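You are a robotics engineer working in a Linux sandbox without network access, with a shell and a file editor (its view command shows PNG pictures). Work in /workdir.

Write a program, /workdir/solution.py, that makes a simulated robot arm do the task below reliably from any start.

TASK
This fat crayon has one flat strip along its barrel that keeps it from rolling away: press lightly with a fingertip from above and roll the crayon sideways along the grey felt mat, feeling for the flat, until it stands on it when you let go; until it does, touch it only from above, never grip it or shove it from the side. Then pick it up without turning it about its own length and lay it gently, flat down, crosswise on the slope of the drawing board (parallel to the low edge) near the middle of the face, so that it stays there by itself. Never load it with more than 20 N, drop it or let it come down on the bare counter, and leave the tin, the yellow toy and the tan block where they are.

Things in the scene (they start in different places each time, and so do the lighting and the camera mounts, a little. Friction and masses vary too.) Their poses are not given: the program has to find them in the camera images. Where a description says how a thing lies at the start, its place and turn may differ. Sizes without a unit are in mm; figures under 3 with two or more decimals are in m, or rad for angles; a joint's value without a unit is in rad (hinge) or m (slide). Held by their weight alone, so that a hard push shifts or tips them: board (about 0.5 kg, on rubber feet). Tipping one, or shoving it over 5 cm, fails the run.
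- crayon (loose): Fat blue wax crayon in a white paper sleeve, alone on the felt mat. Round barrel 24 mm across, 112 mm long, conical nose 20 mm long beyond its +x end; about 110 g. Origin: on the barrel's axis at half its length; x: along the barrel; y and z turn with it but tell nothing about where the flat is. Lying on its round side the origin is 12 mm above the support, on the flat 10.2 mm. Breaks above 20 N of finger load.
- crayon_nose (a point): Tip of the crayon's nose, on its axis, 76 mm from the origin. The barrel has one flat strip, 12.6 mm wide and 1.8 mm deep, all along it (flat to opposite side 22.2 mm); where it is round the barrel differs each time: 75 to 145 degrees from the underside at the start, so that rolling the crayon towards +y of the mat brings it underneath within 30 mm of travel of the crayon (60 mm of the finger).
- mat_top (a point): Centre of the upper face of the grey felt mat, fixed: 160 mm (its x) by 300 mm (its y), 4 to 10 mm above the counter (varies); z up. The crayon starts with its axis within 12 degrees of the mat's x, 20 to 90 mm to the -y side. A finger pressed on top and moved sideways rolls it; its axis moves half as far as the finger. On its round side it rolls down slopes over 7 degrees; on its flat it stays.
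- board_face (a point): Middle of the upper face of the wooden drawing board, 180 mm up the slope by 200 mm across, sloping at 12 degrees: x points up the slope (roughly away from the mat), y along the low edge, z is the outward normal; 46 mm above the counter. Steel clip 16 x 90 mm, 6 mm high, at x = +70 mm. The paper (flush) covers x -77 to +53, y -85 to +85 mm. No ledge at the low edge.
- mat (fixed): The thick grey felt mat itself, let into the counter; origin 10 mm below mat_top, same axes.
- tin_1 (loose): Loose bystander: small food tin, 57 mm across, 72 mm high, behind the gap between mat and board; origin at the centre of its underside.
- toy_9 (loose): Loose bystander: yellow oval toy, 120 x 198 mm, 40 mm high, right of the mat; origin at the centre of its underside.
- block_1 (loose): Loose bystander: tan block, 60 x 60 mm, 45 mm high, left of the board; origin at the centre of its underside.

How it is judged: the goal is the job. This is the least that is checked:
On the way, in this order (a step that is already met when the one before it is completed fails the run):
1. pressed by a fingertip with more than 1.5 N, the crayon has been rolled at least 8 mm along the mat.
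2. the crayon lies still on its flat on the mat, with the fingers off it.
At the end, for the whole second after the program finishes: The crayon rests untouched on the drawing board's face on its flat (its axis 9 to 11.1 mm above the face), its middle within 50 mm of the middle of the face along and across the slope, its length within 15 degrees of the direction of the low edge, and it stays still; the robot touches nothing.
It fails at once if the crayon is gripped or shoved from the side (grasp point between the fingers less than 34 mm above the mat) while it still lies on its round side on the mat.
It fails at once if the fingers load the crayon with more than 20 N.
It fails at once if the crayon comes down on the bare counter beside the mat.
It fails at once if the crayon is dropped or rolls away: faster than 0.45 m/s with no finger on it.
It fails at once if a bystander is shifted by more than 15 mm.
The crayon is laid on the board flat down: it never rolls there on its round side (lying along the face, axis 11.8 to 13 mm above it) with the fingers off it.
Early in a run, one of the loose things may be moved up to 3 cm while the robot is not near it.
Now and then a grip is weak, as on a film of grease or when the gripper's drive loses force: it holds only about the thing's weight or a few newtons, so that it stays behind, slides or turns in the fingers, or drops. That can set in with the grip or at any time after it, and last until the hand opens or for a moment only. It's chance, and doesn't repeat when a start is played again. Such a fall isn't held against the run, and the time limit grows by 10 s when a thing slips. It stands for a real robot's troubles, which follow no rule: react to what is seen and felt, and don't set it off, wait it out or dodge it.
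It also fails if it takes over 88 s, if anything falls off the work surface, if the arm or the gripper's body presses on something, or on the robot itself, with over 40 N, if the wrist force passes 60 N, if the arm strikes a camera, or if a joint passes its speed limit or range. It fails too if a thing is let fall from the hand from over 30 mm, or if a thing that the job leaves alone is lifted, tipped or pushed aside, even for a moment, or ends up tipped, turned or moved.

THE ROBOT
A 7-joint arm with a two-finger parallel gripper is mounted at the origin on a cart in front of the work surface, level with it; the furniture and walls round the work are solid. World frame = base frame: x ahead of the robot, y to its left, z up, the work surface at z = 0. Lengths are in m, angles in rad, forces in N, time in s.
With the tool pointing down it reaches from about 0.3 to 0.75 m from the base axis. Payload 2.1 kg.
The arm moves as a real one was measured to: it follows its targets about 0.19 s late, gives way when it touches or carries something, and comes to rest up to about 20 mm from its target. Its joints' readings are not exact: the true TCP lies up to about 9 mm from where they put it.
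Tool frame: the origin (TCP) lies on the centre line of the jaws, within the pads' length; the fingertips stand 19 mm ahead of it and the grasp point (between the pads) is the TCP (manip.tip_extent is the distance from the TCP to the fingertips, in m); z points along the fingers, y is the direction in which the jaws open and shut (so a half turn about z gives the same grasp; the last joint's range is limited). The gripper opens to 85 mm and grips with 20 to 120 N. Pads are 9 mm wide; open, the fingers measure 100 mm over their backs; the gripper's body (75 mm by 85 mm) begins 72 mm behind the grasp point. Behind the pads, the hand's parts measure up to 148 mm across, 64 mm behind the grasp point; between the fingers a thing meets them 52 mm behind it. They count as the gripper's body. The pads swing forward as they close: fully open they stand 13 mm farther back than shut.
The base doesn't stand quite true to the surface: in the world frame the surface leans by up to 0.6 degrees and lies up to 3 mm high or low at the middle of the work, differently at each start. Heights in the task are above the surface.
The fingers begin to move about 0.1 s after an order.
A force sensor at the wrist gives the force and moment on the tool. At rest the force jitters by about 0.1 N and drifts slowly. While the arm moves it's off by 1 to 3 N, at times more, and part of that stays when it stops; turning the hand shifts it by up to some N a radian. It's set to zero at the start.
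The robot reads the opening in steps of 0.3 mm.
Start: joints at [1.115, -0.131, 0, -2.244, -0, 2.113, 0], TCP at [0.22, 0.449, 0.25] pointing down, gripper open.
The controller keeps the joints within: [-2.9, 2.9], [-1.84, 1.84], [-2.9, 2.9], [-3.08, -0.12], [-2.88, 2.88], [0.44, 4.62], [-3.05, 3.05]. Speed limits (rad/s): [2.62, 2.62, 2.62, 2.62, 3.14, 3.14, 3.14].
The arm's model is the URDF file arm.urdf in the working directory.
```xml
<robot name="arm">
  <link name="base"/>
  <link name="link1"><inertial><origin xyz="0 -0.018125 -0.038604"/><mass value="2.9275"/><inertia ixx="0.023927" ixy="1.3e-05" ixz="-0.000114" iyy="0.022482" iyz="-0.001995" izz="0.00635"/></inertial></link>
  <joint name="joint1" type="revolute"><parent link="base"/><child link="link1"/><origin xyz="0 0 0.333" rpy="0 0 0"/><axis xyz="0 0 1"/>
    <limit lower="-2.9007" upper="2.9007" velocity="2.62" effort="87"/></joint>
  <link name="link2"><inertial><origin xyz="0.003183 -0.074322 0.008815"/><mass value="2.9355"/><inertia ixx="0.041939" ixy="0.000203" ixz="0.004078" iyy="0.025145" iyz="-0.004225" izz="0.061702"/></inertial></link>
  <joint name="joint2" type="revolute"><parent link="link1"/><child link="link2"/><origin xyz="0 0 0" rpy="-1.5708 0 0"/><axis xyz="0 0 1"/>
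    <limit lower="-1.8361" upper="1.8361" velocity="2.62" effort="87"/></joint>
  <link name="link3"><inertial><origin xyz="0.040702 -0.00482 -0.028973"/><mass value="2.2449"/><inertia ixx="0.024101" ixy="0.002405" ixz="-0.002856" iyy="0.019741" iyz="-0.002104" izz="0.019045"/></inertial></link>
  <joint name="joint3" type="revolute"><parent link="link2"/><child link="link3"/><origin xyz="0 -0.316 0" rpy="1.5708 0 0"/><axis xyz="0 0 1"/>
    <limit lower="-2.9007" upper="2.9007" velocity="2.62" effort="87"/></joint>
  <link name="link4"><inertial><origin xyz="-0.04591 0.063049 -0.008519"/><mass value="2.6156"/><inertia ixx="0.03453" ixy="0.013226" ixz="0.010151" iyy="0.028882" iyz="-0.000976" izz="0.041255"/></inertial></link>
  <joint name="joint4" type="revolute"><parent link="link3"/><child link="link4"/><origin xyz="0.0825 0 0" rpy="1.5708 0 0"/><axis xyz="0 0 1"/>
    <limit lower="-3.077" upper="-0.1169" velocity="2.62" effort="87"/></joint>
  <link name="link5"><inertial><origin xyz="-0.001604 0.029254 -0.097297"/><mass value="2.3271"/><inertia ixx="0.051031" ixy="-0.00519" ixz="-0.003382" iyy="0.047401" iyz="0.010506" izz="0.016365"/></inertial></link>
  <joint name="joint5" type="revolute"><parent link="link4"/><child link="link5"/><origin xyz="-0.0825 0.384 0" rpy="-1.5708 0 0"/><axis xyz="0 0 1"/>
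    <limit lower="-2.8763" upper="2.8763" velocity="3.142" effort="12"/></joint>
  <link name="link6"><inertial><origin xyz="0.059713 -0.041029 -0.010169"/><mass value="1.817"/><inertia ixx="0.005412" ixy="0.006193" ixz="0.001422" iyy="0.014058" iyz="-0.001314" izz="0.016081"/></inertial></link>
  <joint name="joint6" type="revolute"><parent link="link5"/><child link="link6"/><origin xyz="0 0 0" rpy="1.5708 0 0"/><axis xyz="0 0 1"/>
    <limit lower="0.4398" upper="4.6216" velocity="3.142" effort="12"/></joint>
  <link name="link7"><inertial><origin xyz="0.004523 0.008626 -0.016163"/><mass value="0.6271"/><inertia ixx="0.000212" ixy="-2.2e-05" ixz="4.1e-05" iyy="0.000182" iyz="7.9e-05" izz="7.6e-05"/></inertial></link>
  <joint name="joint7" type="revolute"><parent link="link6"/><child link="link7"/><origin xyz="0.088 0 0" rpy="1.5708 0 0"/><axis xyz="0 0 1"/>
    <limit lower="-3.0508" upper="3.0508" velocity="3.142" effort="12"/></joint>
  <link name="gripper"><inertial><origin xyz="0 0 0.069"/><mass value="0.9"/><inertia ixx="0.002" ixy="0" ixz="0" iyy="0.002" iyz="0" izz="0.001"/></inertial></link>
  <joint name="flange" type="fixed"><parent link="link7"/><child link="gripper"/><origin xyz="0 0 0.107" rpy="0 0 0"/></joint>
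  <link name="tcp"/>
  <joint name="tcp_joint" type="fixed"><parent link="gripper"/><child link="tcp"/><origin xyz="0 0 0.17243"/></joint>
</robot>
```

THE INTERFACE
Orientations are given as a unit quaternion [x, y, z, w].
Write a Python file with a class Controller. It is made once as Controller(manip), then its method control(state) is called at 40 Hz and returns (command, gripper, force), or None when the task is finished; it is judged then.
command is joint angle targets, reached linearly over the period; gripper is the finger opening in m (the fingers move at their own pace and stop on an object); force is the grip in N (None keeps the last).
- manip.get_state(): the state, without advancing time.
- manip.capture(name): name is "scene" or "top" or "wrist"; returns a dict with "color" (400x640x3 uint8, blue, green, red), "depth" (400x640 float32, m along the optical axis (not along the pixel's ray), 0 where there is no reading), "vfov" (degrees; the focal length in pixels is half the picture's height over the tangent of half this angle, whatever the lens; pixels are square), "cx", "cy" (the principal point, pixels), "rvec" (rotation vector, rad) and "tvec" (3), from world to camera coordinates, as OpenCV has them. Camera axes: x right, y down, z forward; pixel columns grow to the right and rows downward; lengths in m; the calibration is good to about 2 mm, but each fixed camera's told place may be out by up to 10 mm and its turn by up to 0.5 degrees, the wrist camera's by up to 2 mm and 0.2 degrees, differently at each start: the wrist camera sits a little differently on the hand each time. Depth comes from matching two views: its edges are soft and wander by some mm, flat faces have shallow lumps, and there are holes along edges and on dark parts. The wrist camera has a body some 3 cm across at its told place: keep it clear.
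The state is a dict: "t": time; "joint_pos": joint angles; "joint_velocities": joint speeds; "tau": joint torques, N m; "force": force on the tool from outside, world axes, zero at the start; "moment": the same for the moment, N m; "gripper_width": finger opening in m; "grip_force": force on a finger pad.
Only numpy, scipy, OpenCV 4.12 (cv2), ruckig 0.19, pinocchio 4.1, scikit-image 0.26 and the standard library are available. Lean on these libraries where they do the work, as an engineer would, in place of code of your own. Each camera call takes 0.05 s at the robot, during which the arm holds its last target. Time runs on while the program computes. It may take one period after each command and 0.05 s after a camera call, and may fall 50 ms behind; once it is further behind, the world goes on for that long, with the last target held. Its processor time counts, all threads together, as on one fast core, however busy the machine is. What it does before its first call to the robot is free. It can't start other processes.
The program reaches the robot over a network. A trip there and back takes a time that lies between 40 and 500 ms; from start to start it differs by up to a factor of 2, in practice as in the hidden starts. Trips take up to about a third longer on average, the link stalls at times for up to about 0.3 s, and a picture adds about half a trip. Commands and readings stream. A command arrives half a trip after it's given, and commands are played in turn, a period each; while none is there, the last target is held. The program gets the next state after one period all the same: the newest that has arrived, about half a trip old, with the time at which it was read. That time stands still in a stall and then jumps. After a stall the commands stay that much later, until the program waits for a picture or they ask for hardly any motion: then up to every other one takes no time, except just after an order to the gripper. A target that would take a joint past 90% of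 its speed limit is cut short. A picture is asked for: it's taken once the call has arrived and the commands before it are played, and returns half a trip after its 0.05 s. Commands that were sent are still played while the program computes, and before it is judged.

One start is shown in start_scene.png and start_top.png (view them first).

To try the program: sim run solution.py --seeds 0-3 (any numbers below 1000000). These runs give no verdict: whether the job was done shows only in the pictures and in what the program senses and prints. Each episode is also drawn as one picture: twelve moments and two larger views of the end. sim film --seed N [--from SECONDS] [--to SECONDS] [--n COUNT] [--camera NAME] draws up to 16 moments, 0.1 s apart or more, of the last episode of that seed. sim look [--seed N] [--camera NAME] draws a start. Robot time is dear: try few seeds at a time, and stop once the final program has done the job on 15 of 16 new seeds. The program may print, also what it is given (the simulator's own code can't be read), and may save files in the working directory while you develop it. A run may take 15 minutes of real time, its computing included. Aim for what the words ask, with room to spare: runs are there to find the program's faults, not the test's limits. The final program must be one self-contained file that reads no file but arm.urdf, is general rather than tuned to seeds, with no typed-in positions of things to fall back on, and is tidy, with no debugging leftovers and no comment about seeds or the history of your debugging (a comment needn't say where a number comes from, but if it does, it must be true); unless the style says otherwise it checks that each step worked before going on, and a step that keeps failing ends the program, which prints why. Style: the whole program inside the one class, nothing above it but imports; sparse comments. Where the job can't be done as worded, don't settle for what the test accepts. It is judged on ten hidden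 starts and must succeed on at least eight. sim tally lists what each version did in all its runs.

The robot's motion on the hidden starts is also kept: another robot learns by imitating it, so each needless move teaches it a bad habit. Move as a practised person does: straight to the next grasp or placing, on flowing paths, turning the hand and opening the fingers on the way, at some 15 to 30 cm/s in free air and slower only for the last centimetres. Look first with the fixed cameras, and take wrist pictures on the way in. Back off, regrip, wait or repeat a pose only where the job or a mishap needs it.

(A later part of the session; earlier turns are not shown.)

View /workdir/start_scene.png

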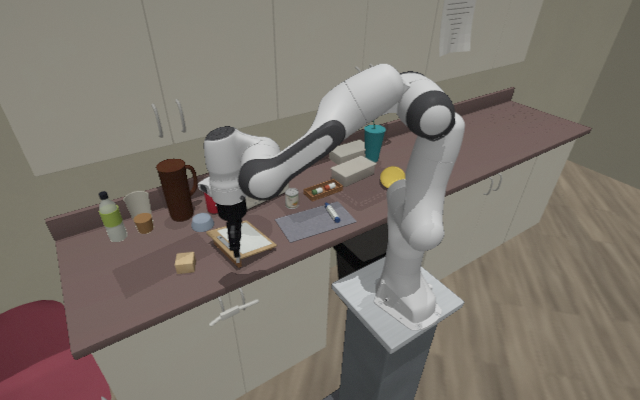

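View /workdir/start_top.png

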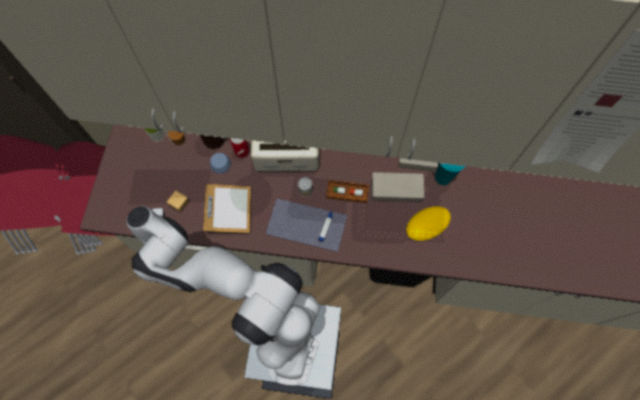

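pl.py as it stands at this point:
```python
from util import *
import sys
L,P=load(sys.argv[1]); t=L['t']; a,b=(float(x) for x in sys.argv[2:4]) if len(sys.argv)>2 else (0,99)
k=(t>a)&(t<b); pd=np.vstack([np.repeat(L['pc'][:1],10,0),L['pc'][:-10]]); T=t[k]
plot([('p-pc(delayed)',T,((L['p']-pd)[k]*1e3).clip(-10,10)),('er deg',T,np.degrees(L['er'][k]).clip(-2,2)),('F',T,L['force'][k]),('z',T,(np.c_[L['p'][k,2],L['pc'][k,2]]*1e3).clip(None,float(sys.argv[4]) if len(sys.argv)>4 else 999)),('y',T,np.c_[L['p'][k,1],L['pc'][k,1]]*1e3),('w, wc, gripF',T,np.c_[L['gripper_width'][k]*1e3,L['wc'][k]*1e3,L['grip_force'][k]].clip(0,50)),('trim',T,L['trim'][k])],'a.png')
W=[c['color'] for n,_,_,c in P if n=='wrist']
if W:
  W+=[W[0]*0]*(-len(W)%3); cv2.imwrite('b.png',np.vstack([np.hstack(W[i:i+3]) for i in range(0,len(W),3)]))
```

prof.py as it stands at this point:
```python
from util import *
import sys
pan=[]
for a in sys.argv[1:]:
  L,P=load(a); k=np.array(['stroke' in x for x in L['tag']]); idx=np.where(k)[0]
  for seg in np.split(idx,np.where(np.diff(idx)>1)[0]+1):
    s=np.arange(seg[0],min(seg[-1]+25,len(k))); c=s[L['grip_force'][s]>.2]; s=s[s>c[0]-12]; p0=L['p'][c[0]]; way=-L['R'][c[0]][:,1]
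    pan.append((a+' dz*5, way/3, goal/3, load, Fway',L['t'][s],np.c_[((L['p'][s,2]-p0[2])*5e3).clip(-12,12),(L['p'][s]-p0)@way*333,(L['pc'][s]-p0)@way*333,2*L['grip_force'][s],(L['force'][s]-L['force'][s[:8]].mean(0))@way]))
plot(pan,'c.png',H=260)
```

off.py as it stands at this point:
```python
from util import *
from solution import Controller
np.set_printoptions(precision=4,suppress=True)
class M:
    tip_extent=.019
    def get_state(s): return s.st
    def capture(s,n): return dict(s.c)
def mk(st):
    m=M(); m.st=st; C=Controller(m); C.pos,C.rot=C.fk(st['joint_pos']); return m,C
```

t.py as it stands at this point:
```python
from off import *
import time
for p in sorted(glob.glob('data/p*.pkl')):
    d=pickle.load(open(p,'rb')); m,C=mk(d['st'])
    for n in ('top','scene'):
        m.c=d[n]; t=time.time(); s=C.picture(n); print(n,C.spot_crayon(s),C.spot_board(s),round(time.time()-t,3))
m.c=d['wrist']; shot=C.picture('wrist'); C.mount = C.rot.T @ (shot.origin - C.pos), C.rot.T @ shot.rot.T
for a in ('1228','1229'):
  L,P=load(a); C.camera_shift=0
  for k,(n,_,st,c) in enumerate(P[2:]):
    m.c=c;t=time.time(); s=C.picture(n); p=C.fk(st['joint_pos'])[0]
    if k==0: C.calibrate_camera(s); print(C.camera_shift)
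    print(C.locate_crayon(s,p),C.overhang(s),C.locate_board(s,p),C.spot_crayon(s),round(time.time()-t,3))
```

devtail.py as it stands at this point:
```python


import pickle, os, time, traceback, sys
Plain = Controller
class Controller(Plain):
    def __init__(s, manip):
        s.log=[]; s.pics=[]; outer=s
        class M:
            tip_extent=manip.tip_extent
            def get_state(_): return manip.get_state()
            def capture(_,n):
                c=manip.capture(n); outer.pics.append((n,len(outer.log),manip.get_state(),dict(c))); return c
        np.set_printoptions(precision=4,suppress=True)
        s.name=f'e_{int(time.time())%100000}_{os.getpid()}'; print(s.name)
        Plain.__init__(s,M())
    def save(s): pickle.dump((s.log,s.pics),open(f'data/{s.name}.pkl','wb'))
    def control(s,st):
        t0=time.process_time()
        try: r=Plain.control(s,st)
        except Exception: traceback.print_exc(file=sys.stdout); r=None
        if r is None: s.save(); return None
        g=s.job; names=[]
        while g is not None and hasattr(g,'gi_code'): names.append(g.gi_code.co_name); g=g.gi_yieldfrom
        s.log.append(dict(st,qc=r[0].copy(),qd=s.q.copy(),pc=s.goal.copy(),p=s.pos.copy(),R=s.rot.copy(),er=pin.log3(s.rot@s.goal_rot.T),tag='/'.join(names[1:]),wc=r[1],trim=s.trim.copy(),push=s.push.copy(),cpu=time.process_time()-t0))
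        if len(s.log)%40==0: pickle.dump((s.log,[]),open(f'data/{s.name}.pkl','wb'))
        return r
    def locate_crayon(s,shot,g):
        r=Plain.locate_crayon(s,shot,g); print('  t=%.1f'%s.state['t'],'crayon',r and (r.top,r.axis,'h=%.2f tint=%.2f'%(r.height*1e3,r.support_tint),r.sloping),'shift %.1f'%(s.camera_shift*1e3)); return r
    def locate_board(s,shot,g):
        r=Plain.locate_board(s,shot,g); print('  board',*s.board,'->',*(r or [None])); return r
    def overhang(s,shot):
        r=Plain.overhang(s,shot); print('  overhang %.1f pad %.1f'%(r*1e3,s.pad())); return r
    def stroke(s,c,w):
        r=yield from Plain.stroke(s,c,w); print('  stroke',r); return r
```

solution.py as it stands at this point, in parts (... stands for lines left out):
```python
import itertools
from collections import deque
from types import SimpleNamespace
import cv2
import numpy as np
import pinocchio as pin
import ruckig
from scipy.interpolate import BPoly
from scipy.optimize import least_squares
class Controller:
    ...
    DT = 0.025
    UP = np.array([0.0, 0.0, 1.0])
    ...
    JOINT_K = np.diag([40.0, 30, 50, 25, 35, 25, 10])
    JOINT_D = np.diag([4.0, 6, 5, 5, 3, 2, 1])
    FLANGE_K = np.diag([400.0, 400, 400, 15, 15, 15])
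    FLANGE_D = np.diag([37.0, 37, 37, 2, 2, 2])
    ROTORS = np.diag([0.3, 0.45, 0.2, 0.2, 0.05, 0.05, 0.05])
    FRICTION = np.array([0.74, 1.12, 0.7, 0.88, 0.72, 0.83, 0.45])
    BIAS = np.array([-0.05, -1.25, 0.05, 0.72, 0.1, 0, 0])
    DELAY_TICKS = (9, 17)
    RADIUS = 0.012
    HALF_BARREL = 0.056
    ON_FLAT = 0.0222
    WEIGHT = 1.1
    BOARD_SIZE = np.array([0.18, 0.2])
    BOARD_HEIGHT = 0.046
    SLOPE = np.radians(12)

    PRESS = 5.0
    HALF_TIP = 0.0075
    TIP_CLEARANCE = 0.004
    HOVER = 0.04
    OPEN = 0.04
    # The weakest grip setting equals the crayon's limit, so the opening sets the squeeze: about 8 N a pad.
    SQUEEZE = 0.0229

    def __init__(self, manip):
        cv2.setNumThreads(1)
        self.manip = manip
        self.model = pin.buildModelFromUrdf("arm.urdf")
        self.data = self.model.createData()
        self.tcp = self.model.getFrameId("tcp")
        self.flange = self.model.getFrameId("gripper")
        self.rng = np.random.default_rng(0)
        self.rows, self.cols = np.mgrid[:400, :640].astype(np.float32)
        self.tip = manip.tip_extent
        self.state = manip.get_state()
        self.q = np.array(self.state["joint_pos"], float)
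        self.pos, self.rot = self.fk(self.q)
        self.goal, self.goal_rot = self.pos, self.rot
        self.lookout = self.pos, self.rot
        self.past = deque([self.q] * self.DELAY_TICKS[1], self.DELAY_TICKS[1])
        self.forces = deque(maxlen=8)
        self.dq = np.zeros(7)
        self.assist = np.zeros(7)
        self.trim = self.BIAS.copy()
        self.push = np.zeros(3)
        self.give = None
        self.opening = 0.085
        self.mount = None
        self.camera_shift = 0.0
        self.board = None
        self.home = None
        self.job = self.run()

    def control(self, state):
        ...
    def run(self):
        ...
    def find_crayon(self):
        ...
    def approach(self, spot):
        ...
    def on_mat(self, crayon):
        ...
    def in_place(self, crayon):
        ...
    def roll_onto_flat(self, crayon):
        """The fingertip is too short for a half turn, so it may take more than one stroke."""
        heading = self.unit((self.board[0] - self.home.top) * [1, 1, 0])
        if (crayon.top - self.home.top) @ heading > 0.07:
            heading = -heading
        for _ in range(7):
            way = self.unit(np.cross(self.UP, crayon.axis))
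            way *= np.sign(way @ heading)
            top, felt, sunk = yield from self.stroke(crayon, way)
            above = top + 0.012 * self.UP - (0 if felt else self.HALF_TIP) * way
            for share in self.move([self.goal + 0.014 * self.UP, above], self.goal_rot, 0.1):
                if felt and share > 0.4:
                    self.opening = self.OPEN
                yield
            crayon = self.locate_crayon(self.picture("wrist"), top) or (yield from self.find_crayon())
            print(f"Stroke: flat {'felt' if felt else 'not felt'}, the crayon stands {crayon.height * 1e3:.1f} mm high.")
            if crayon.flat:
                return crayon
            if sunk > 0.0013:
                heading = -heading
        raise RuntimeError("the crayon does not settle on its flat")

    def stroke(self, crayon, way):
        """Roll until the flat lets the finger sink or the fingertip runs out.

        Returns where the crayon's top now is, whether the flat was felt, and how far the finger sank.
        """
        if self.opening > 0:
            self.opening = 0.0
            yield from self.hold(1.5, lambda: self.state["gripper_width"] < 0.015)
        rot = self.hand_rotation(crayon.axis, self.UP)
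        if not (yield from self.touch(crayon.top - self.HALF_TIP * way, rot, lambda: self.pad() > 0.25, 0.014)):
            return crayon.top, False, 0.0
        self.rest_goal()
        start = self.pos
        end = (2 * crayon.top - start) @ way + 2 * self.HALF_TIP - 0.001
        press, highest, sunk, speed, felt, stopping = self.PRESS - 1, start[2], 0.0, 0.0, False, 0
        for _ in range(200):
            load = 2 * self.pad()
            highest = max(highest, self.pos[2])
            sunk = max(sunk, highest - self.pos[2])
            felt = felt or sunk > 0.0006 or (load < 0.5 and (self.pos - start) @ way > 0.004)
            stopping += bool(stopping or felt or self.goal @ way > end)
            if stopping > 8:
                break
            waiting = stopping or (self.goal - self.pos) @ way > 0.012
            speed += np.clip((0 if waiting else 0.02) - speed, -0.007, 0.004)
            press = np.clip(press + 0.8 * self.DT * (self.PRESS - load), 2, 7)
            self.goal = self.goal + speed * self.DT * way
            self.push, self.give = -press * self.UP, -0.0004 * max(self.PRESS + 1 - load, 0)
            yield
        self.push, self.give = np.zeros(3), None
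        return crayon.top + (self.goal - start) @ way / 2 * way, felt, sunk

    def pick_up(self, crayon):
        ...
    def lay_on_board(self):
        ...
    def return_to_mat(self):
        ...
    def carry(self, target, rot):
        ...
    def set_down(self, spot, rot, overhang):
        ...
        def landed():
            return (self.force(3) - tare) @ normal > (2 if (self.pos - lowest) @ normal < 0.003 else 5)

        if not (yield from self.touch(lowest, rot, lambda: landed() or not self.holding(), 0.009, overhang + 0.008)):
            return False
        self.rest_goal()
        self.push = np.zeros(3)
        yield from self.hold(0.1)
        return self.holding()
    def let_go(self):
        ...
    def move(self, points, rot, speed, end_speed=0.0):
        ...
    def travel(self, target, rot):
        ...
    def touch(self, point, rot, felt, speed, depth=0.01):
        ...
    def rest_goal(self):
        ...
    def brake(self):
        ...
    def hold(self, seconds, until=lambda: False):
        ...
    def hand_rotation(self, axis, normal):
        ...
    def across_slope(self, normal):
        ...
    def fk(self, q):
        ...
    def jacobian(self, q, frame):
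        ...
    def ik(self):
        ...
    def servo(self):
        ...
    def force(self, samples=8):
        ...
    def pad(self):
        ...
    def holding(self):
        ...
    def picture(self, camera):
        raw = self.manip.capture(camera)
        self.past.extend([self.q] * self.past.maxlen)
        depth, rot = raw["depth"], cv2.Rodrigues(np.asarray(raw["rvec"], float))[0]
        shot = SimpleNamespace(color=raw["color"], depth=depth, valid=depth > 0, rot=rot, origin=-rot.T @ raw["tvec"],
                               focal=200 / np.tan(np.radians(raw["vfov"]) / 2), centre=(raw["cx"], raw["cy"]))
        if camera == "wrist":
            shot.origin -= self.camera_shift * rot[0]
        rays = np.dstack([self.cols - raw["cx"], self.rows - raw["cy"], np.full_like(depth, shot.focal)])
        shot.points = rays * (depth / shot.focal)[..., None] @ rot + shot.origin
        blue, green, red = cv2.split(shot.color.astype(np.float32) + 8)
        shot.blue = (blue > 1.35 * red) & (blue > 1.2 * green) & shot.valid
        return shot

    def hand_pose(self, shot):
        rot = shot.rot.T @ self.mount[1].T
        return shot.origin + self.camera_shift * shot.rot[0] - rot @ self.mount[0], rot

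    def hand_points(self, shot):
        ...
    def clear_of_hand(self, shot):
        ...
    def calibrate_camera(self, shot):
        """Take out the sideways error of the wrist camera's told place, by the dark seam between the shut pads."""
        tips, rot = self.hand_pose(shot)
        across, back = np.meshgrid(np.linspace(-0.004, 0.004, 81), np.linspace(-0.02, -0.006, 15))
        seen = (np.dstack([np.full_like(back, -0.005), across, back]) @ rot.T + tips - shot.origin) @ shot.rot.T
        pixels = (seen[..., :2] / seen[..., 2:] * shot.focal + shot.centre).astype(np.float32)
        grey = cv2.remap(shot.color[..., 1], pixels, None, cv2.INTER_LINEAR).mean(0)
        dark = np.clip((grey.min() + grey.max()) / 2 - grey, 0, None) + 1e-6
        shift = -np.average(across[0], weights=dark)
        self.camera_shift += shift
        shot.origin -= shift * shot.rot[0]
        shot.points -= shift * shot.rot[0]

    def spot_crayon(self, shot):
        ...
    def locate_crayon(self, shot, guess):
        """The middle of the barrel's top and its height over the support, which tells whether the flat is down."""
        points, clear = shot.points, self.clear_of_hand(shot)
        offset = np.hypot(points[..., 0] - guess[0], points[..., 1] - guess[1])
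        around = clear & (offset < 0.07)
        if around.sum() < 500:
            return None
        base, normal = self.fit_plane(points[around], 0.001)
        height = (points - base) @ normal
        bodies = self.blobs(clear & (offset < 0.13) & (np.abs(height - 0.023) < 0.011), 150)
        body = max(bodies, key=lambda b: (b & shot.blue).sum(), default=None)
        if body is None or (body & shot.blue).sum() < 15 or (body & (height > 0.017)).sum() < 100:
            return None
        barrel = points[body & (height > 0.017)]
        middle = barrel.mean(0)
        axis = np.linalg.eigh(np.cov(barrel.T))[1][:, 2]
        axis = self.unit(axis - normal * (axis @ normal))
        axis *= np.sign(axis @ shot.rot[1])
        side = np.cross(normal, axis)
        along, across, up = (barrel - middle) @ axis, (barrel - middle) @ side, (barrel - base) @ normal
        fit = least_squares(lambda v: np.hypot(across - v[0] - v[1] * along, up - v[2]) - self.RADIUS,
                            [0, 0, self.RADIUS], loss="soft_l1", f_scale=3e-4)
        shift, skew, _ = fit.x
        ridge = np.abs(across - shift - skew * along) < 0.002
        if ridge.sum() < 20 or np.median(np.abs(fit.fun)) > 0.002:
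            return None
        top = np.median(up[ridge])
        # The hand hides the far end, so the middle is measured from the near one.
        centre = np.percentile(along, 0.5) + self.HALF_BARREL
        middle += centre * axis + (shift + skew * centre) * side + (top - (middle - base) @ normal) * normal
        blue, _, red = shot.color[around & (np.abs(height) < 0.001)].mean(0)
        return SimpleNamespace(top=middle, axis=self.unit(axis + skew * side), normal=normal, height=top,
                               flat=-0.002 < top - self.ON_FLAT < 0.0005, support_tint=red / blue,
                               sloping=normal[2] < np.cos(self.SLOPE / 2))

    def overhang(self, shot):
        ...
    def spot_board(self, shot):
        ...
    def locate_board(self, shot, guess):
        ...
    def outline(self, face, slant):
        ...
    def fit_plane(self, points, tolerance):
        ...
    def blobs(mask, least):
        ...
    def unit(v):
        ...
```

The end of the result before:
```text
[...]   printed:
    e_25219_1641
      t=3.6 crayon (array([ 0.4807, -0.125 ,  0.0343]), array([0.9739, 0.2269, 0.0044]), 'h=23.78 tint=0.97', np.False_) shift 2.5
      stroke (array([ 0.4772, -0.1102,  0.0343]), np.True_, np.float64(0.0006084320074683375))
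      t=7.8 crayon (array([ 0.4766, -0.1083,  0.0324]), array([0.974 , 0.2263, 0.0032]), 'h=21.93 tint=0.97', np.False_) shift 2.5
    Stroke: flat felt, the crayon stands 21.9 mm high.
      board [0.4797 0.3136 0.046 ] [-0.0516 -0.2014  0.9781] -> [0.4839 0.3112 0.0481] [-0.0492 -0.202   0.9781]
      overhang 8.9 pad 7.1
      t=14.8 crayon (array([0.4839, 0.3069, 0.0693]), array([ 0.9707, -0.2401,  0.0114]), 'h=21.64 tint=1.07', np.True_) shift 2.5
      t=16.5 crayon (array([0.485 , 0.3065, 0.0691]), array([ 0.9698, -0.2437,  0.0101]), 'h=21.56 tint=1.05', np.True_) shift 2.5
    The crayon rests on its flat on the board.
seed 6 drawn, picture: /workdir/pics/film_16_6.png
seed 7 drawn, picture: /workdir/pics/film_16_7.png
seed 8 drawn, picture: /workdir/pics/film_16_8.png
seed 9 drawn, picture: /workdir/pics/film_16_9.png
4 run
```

```bash
cd /workdir; python3 pl.py 1637 3.5 22.5 75; python3 prof.py 1637 1638 1639 1641
```

View /workdir/a.png

View /workdir/c.png

View /workdir/b.png

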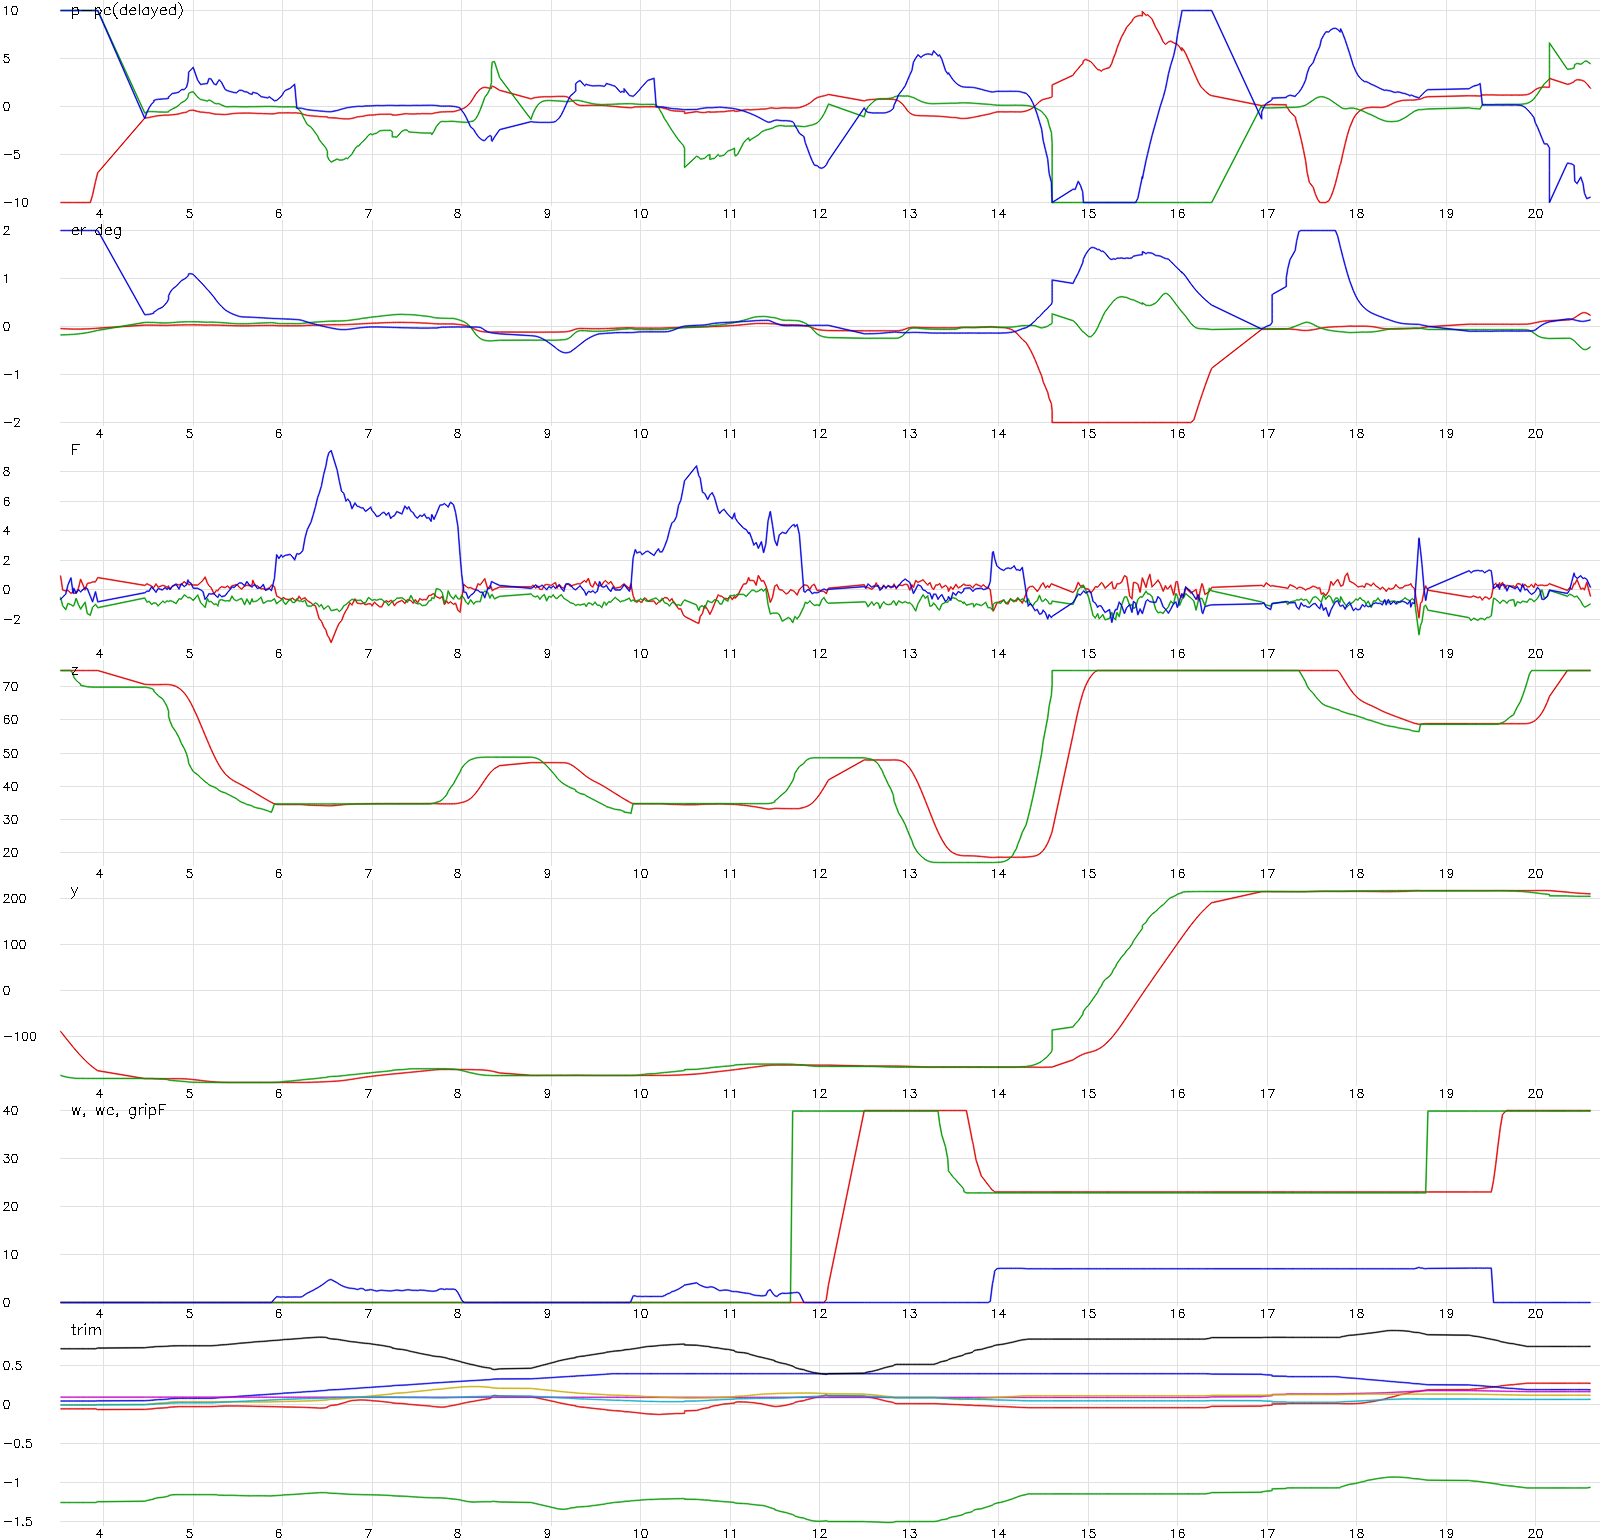

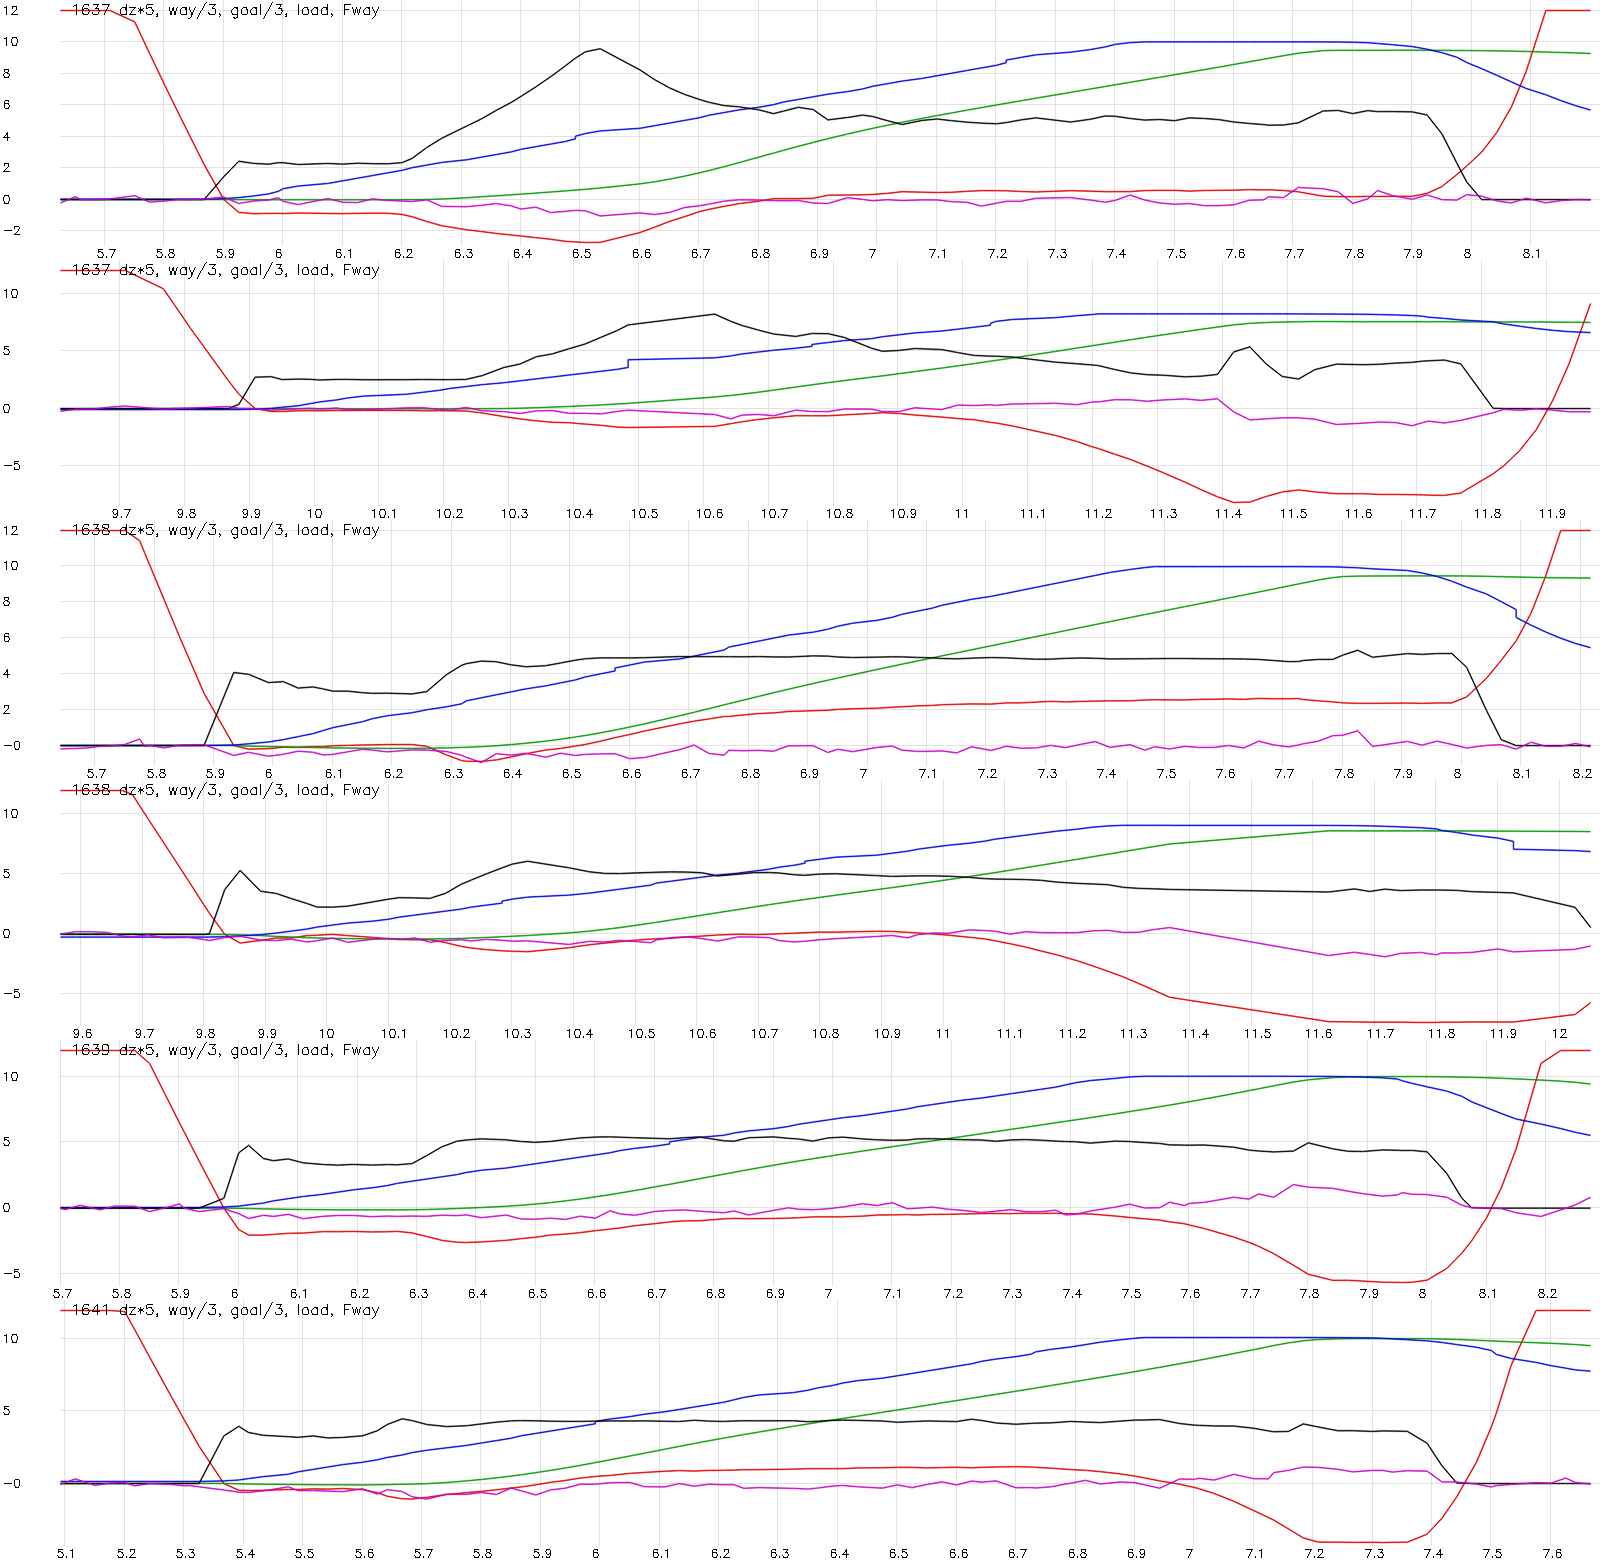

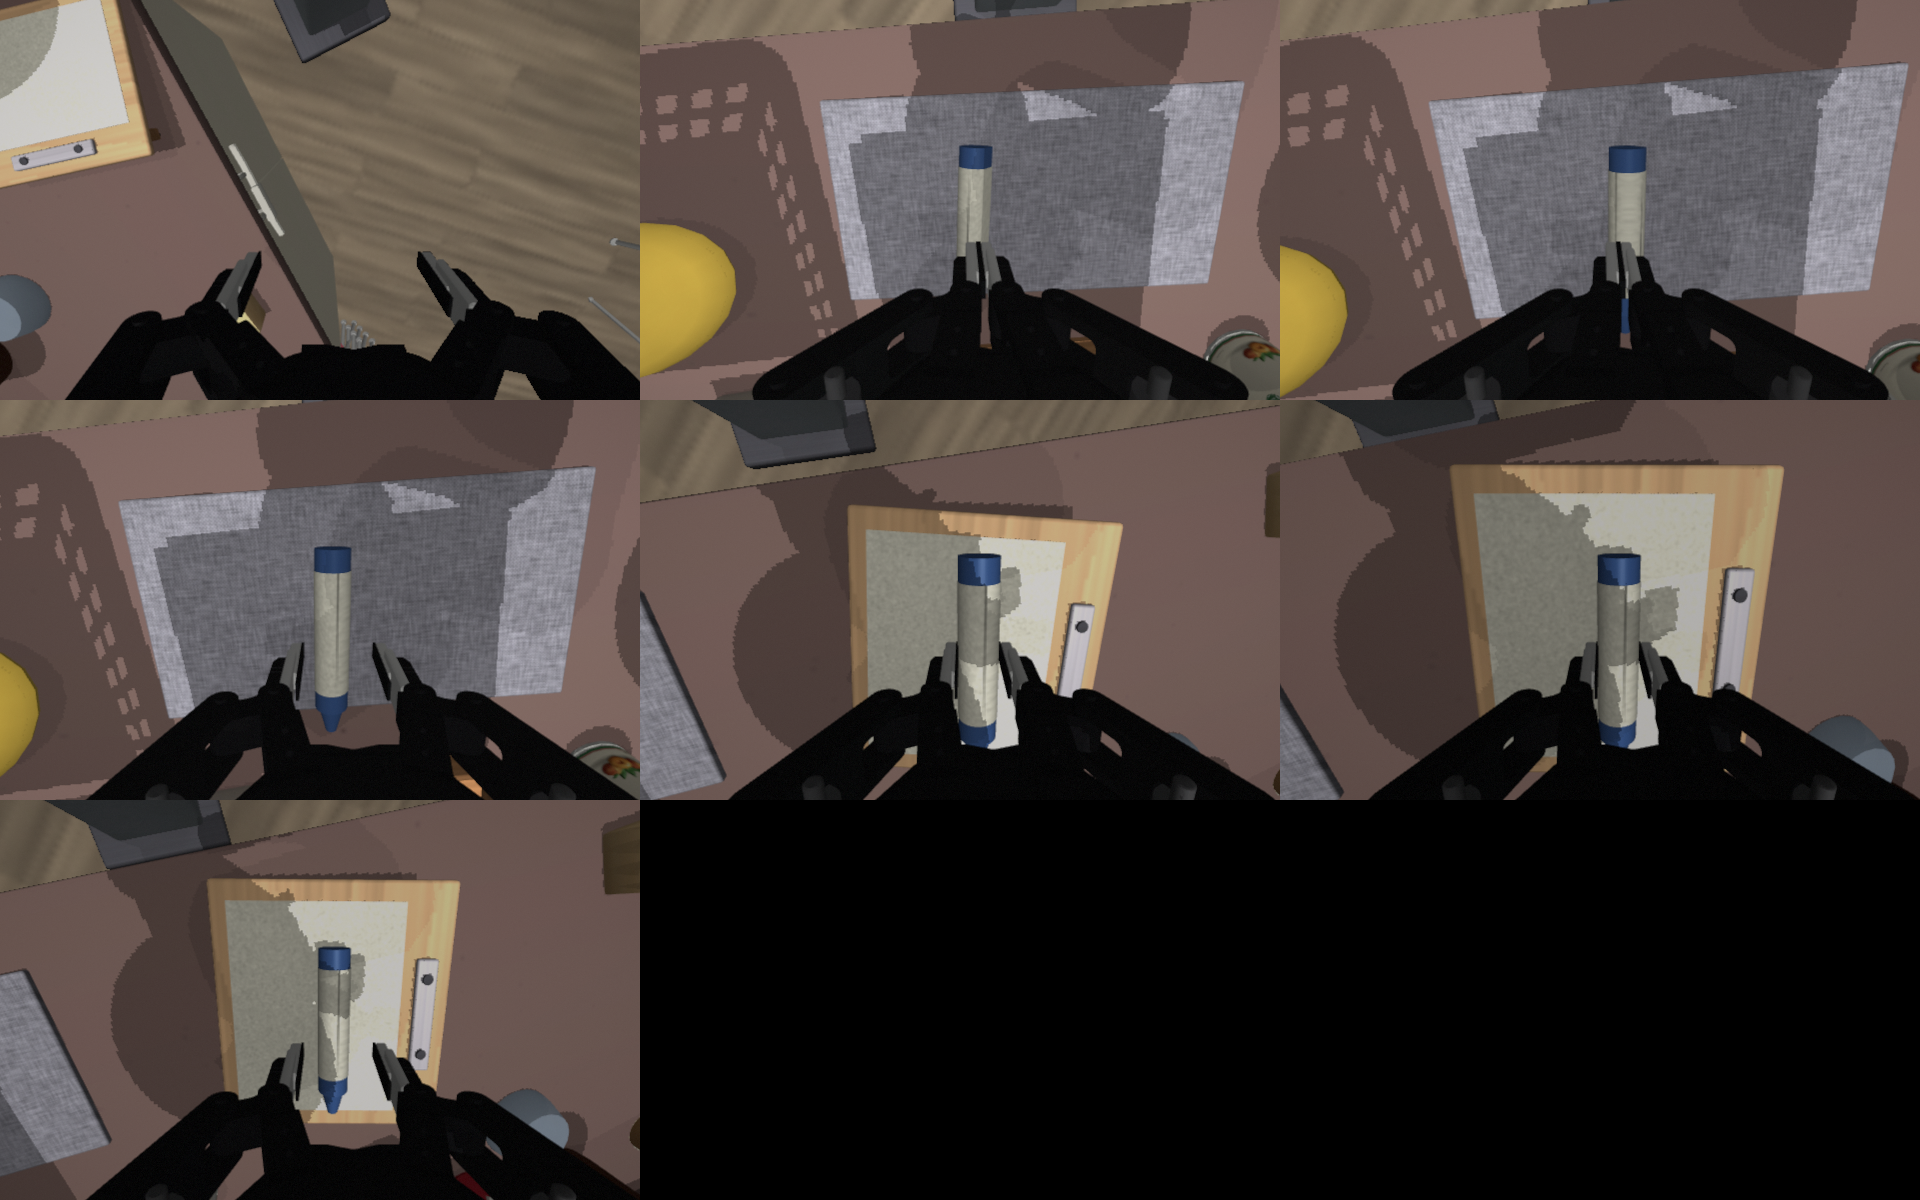

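```bash
cd /workdir; python3 - <<'E'
s=open('/workdir/solution.py').read()
def rep(a,b):
    global s
    assert s.count(a)==1,(a,s.count(a)); s=s.replace(a,b)
rep("""        ridge = np.abs(across - shift - skew * along) < 0.002
        if ridge.sum() < 20 or np.median(np.abs(fit.fun)) > 0.002:
            return None
        top = np.median(up[ridge])
""","""        aside = np.abs(across - shift - skew * along)
        ridge, shoulders = aside < 0.002, np.abs(aside - 0.007) < 0.001
        if min(ridge.sum(), shoulders.sum()) < 20 or np.median(np.abs(fit.fun)) > 0.002:
            return None
        top = np.median(up[ridge])
        # With the flat uppermost the top is just as low, but the shoulders are not.
        axis_height = np.median(up[shoulders] - np.sqrt(self.RADIUS ** 2 - aside[shoulders] ** 2))
""")
rep("height=top,\n","height=top, ah=axis_height,\n")
# camera calibration as one vector
rep("        self.camera_shift = 0.0\n","        self.camera_error = np.zeros(3)\n")
rep("shot.origin -= self.camera_shift * rot[0]","shot.origin -= self.camera_error @ rot")
rep("return shot.origin + self.camera_shift * shot.rot[0] - rot @ self.mount[0], rot","return shot.origin + self.camera_error @ shot.rot - rot @ self.mount[0], rot")
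rep("self.camera_shift += shift","self.camera_error[0] += shift")
rep("""        self.rest_goal()
        start = self.pos
""","""        self.rest_goal()
        start = self.pos
        if crayon is self.home:
            self.camera_error += self.mount[1].T @ self.rot.T @ self.UP * np.clip((crayon.top - start)[2], -0.004, 0.004)
""")
rep("""            highest = max(highest, self.pos[2])
            sunk = max(sunk, highest - self.pos[2])
            felt = felt or sunk > 0.0006 or (load < 0.5 and (self.pos - start) @ way > 0.004)
""","""            if (self.pos - start) @ way > 0.003:
                height = self.pos[2] + self.TIP_FLEX * load
                highest = max(highest, height)
                sunk = max(sunk, highest - height)
                felt = felt or sunk > 0.0006 or load < 0.5
                self.give = -0.0004 * max(self.PRESS + 1 - load, 0)
""")
rep("self.push, self.give = -press * self.UP, -0.0004 * max(self.PRESS + 1 - load, 0)","self.push = -press * self.UP")
rep("        press, highest, sunk, speed, felt, stopping = self.PRESS - 1, start[2], 0.0, 0.0, False, 0\n",
"        self.give, press, speed = 0.0, self.PRESS - 1, 0.0\n        highest, sunk, felt, stopping = -np.inf, 0.0, False, 0\n")
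rep("    HALF_TIP = 0.0075\n","    HALF_TIP = 0.0075\n    TIP_FLEX = 6e-5\n")
rep("TIP_CLEARANCE = 0.004","TIP_CLEARANCE = 0.003")
open('/workdir/solution.py','w').write(s)
E
sed -i "s/'shift %.1f'%(s.camera_shift\*1e3)/s.camera_error*1e3/" devtail.py
cat > t.py <<'E'
from off import *
for a in ('1425','1427','1429','1637','1638','1639','1641'):
  L,P=load(a); m,C=mk(P[0][2]); m.c=P[0][3]; shot=C.picture('wrist'); C.mount = C.rot.T @ (shot.origin - C.pos), C.rot.T @ shot.rot.T
  for k,(n,_,st,c) in enumerate(P[2:]):
    m.c=c; s=C.picture(n); p=C.fk(st['joint_pos'])[0]; r=C.locate_crayon(s,p)
    if r: print('%.1f/%.1f'%(r.height*1e3,r.ah*1e3),end='  ')
  print()
E
python3 t.py
```

```text
23.8/11.8  22.0/10.1  21.4/9.5  21.5/9.6  21.9/10.0  21.5/9.6  21.5/9.5  
23.8/11.0  23.7/11.7  22.0/10.1  21.5/9.5  21.6/9.6  21.6/9.7  
23.8/10.8  23.8/11.9  22.0/10.0  21.4/9.6  21.5/9.6  21.6/9.6  
23.7/11.3  23.7/11.7  21.9/10.0  21.5/9.5  21.5/9.6  
23.8/11.1  23.8/12.0  21.9/10.1  21.5/9.6  21.6/9.6  
23.8/11.9  22.1/10.1  21.6/9.6  21.5/9.6  
23.8/11.8  21.9/10.0  21.6/9.5  21.5/9.6
```

```bash
cd /workdir; python3 - <<'E'
s=open('/workdir/solution.py').read()
def rep(a,b):
    global s
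    assert s.count(a)==1,(a,s.count(a)); s=s.replace(a,b)
rep(" ah=axis_height,\n","\n")
rep("""        blue, _, red = shot.color""","""        flat = -0.002 < top - self.ON_FLAT < 0.0005 and axis_height < self.ON_FLAT - self.RADIUS + 0.0007
        blue, _, red = shot.color""")
rep("""flat=-0.002 < top - self.ON_FLAT < 0.0005, support_tint=red / blue,
                               sloping=""","""flat=flat, support_tint=red / blue, sloping=""")
rep("""            if sunk > 0.0013:
                heading = -heading
""","""            if sunk > 0.0013 and crayon.height > 0.0233 and not turned_back:
                heading, turned_back = -heading, True
""")
rep("        for _ in range(7):\n            way","        turned_back = False\n        for _ in range(7):\n            way")
open('/workdir/solution.py','w').write(s)
E
cat > inj.py <<'E'

Logged=Controller
class Controller(Logged):
    def __init__(s,m):
        Logged.__init__(s,m); s.ph=0
        for i,f in enumerate(FR):
            try: os.close(os.open(f'data/lock{i}',os.O_CREAT|os.O_EXCL)); s.fr=f; break
            except FileExistsError: pass
        print('inject at',s.fr)
    def control(s,st):
        r=Logged.control(s,st)
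        if r is None: return r
        if s.ph==0 and 'carry' in s.log[-1]['tag']:
            if not hasattr(s,'y0'): s.y0=s.goal[1]
            if (s.goal[1]-s.y0)/(s.board[0][1]-s.y0)>s.fr: s.ph=1; print('  injected',st['t'])
        if s.ph==1:
            if r[1]>.03: s.ph=2
            else: r=(r[0],.0245,r[2])
        return r
E
cat > inj.sh <<'E'
rm -f data/lock*; (cat solution.py devtail.py; echo "FR=[$2]"; cat inj.py) > devi.py; sim run devi.py --seeds $1
E
bash inj.sh 10-13 "0.0001,0.12,0.5,0.93"
```

```text
seed 10: ran (34.75 s, 0.07 s of it while the program computed)
  peaks (forces smoothed over 0.04 s; joint_speed as a share of its limit): {'wrist_N': 6.03, 'joint_speed': 0.3}
  printed:
    e_25344_1780
    inject at 0.12
      t=3.9 crayon (array([ 0.4326, -0.2037,  0.0363]), array([0.9988, 0.0477, 0.0064]), 'h=23.71 tint=0.97', np.False_) [0.2786 0.     0.    ]
      stroke (array([ 0.4319, -0.1888,  0.0363]), False, np.float64(1.0941894723372203e-05))
      t=8.7 crayon (array([ 0.4317, -0.1817,  0.0342]), array([0.9986, 0.0532, 0.0067]), 'h=21.94 tint=0.97', np.False_) [ 0.2785 -0.0251  0.0881]
    Stroke: flat not felt, the crayon stands 21.9 mm high.
      injected 11.6833
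    The crayon slipped from the fingers.
      t=13.7 crayon None [ 0.2785 -0.0251  0.0881]
      t=15.7 crayon (array([ 0.4356, -0.0642,  0.0363]), array([0.9986, 0.0525, 0.0096]), 'h=23.65 tint=0.97', np.False_) [ 0.2785 -0.0251  0.0881]
    The crayon is not in place; trying again.
      stroke (array([ 0.4364, -0.0788,  0.0363]), False, np.float64(0.00010275432117580474))
      t=20.4 crayon (array([ 0.4356, -0.079 ,  0.0364]), array([0.9986, 0.0524, 0.0096]), 'h=23.72 tint=0.97', np.False_) [ 0.2785 -0.0251  0.0881]
    Stroke: flat not felt, the crayon stands 23.7 mm high.
      stroke (array([ 0.4364, -0.0937,  0.0364]), np.True_, np.float64(0.0008182367701053128))
      t=24.1 crayon (array([ 0.4369, -0.0946,  0.0345]), array([0.9985, 0.0534, 0.0086]), 'h=21.91 tint=0.97', np.False_) [ 0.2785 -0.0251  0.0881]
    Stroke: flat felt, the crayon stands 21.9 mm high.
      board [0.4359 0.3195 0.046 ] [ 0.0118 -0.2076  0.9781] -> [0.4495 0.2905 0.0517] [ 0.0022 -0.2079  0.9781]
      overhang 6.5 pad 7.3
      t=31.0 crayon (array([0.449 , 0.2861, 0.0724]), array([0.9996, 0.022 , 0.0155]), 'h=21.53 tint=1.17', np.True_) [ 0.2785 -0.0251  0.0881]
      t=32.9 crayon (array([0.4504, 0.2849, 0.0721]), array([0.9999, 0.0087, 0.0138]), 'h=21.45 tint=1.16', np.True_) [ 0.2785 -0.0251  0.0881]
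    The crayon rests on its flat on the board.
seed 11: ran (38.18 s, 0.08 s of it while the program computed)
  peaks (forces smoothed over 0.04 s; joint_speed as a share of its limit): {'wrist_N': 6.23, 'joint_speed': 0.31}
  printed:
    e_25344_1784
    inject at 0.93
      t=4.0 crayon (array([ 0.4338, -0.2506,  0.0316]), array([ 0.9656, -0.2594,  0.0204]), 'h=23.60 tint=0.97', np.False_) [2.1325 0.     0.    ]
      stroke (array([ 0.4378, -0.2356,  0.0316]), False, np.float64(1.0842681177472557e-05))
      t=8.4 crayon (array([ 0.438 , -0.2353,  0.031 ]), array([ 0.9655, -0.2595,  0.0217]), 'h=23.66 tint=0.97', np.False_) [ 2.1325  0.1063 -0.3728]
    Stroke: flat not felt, the crayon stands 23.7 mm high.
      stroke (array([ 0.4417, -0.2212,  0.031 ]), np.True_, np.float64(0.0010130025453020143))
      t=12.1 crayon (array([ 0.4423, -0.2208,  0.0292]), array([ 0.964 , -0.265 ,  0.0229]), 'h=21.91 tint=0.97', np.False_) [ 2.1325  0.1063 -0.3728]
    Stroke: flat felt, the crayon stands 21.9 mm high.
      injected 15.7583
    The crayon slipped from the fingers.
      t=17.6 crayon None [ 2.1325  0.1063 -0.3728]
      t=19.4 crayon (array([0.4509, 0.0087, 0.0226]), array([0.9986, 0.0476, 0.0233]), 'h=23.64 tint=1.33', np.False_) [ 2.1325  0.1063 -0.3728]
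    The crayon is not in place; trying again.
      t=23.9 crayon (array([0.4507, 0.0077, 0.0224]), array([0.9982, 0.0555, 0.0207]), 'h=23.53 tint=1.33', np.False_) [ 2.1325  0.1063 -0.3728]
    The crayon is not in place; trying again.
      t=28.1 crayon (array([0.4504, 0.0076, 0.0223]), array([0.9982, 0.056 , 0.0217]), 'h=23.60 tint=1.33', np.False_) [ 2.1325  0.1063 -0.3728]
    The crayon is not in place; trying again.
      t=32.3 crayon (array([0.4506, 0.0075, 0.0224]), array([0.9983, 0.0534, 0.0221]), 'h=23.62 tint=1.33', np.False_) [ 2.1325  0.1063 -0.3728]
    The crayon is not in place; trying again.
      t=36.5 crayon (array([0.4506, 0.007 , 0.0224]), array([0.9983, 0.0544, 0.0213]), 'h=23.60 tint=1.33', np.False_) [ 2.1325  0.1063 -0.3728]
    The crayon is not in place; trying again.
    Stopped: the crayon could not be laid on the board
seed 12: ran (20.4 s)
  peaks (forces smoothed over 0.04 s; joint_speed as a share of its limit): {'wrist_N': 5.87, 'joint_speed': 0.3}
  printed:
    e_25344_1782
    inject at 0.5
      t=3.9 crayon (array([ 0.4311, -0.2412,  0.0351]), array([ 0.9742, -0.2243,  0.0245]), 'h=23.67 tint=0.95', np.False_) [1.5855 0.     0.    ]
      stroke (array([ 0.4344, -0.2268,  0.0351]), False, np.float64(1.1513424633721736e-05))
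      t=8.2 crayon (array([ 0.434 , -0.2275,  0.0328]), array([ 0.9713, -0.2366,  0.0229]), 'h=23.73 tint=0.95', np.False_) [ 1.5858  0.5243 -1.8418]
    Stroke: flat not felt, the crayon stands 23.7 mm high.
      stroke (array([ 0.4375, -0.2132,  0.0328]), np.True_, np.float64(0.0013490764172791048))
      t=11.8 crayon (array([ 0.4379, -0.2128,  0.0311]), array([ 0.9716, -0.2351,  0.0259]), 'h=21.93 tint=0.95', np.False_) [ 1.5858  0.5243 -1.8418]
    Stroke: flat felt, the crayon stands 21.9 mm high.
      injected 14.7417
    The crayon slipped from the fingers.
      t=16.3 crayon None [ 1.5858  0.5243 -1.8418]
      t=17.8 crayon None [ 1.5858  0.5243 -1.8418]
      t=18.4 crayon None [ 1.5858  0.5243 -1.8418]
      t=18.9 crayon None [ 1.5858  0.5243 -1.8418]
    Stopped: the crayon is not in sight
seed 13: ran (29.18 s, 0.08 s of it while the program computed)
  peaks (forces smoothed over 0.04 s; joint_speed as a share of its limit): {'wrist_N': 9.54, 'joint_speed': 0.28}
  printed:
    e_25344_1783
    inject at 0.0001
      t=4.0 crayon (array([ 0.4592, -0.2217,  0.0368]), array([ 0.9687, -0.2479,  0.0088]), 'h=23.69 tint=0.93', np.False_) [2.7335 0.     0.    ]
      stroke (array([ 0.463 , -0.2071,  0.0368]), False, np.float64(7.5460144349087654e-06))
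      t=8.4 crayon (array([ 0.4629, -0.2069,  0.0348]), array([ 0.9664, -0.2568,  0.0104]), 'h=23.68 tint=0.93', np.False_) [ 2.7334  0.4979 -1.7463]
    Stroke: flat not felt, the crayon stands 23.7 mm high.
      stroke (array([ 0.4666, -0.1928,  0.0348]), np.True_, np.float64(0.0010041360153519169))
      t=12.4 crayon (array([ 0.4669, -0.1936,  0.0331]), array([ 0.9659, -0.2586,  0.011 ]), 'h=21.87 tint=0.93', np.False_) [ 2.7334  0.4979 -1.7463]
    Stroke: flat felt, the crayon stands 21.9 mm high.
      injected 14.575
    The crayon slipped from the fingers.
      t=16.5 crayon (array([ 0.4678, -0.1942,  0.0338]), array([ 0.9668, -0.2555,  0.0097]), 'h=21.99 tint=0.93', np.False_) [ 2.7334  0.4979 -1.7463]
      t=18.3 crayon (array([ 0.4673, -0.1945,  0.0332]), array([ 0.9664, -0.2568,  0.0087]), 'h=22.01 tint=0.93', np.False_) [ 2.7334  0.4979 -1.7463]
    The crayon is not in place; trying again.
      board [0.4896 0.1504 0.046 ] [-0.0326 -0.2053  0.9781] -> [0.4702 0.1102 0.0488] [-0.0441 -0.2032  0.9781]
      overhang 5.3 pad 7.4
      t=25.5 crayon (array([0.4691, 0.1051, 0.0694]), array([ 0.977 , -0.2132,  0.0081]), 'h=21.38 tint=1.10', np.True_) [ 2.7334  0.4979 -1.7463]
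      t=27.3 crayon (array([0.4702, 0.1045, 0.0696]), array([ 0.9774, -0.2112,  0.0074]), 'h=21.47 tint=1.08', np.True_) [ 2.7334  0.4979 -1.7463]
    The crayon rests on its flat on the board.
seed 10 drawn, picture: /workdir/pics/film_20_10.png
seed 11 drawn, picture: /workdir/pics/film_20_11.png
seed 12 drawn, picture: /workdir/pics/film_20_12.png
seed 13 drawn, picture: /workdir/pics/film_20_13.png
4 run
```

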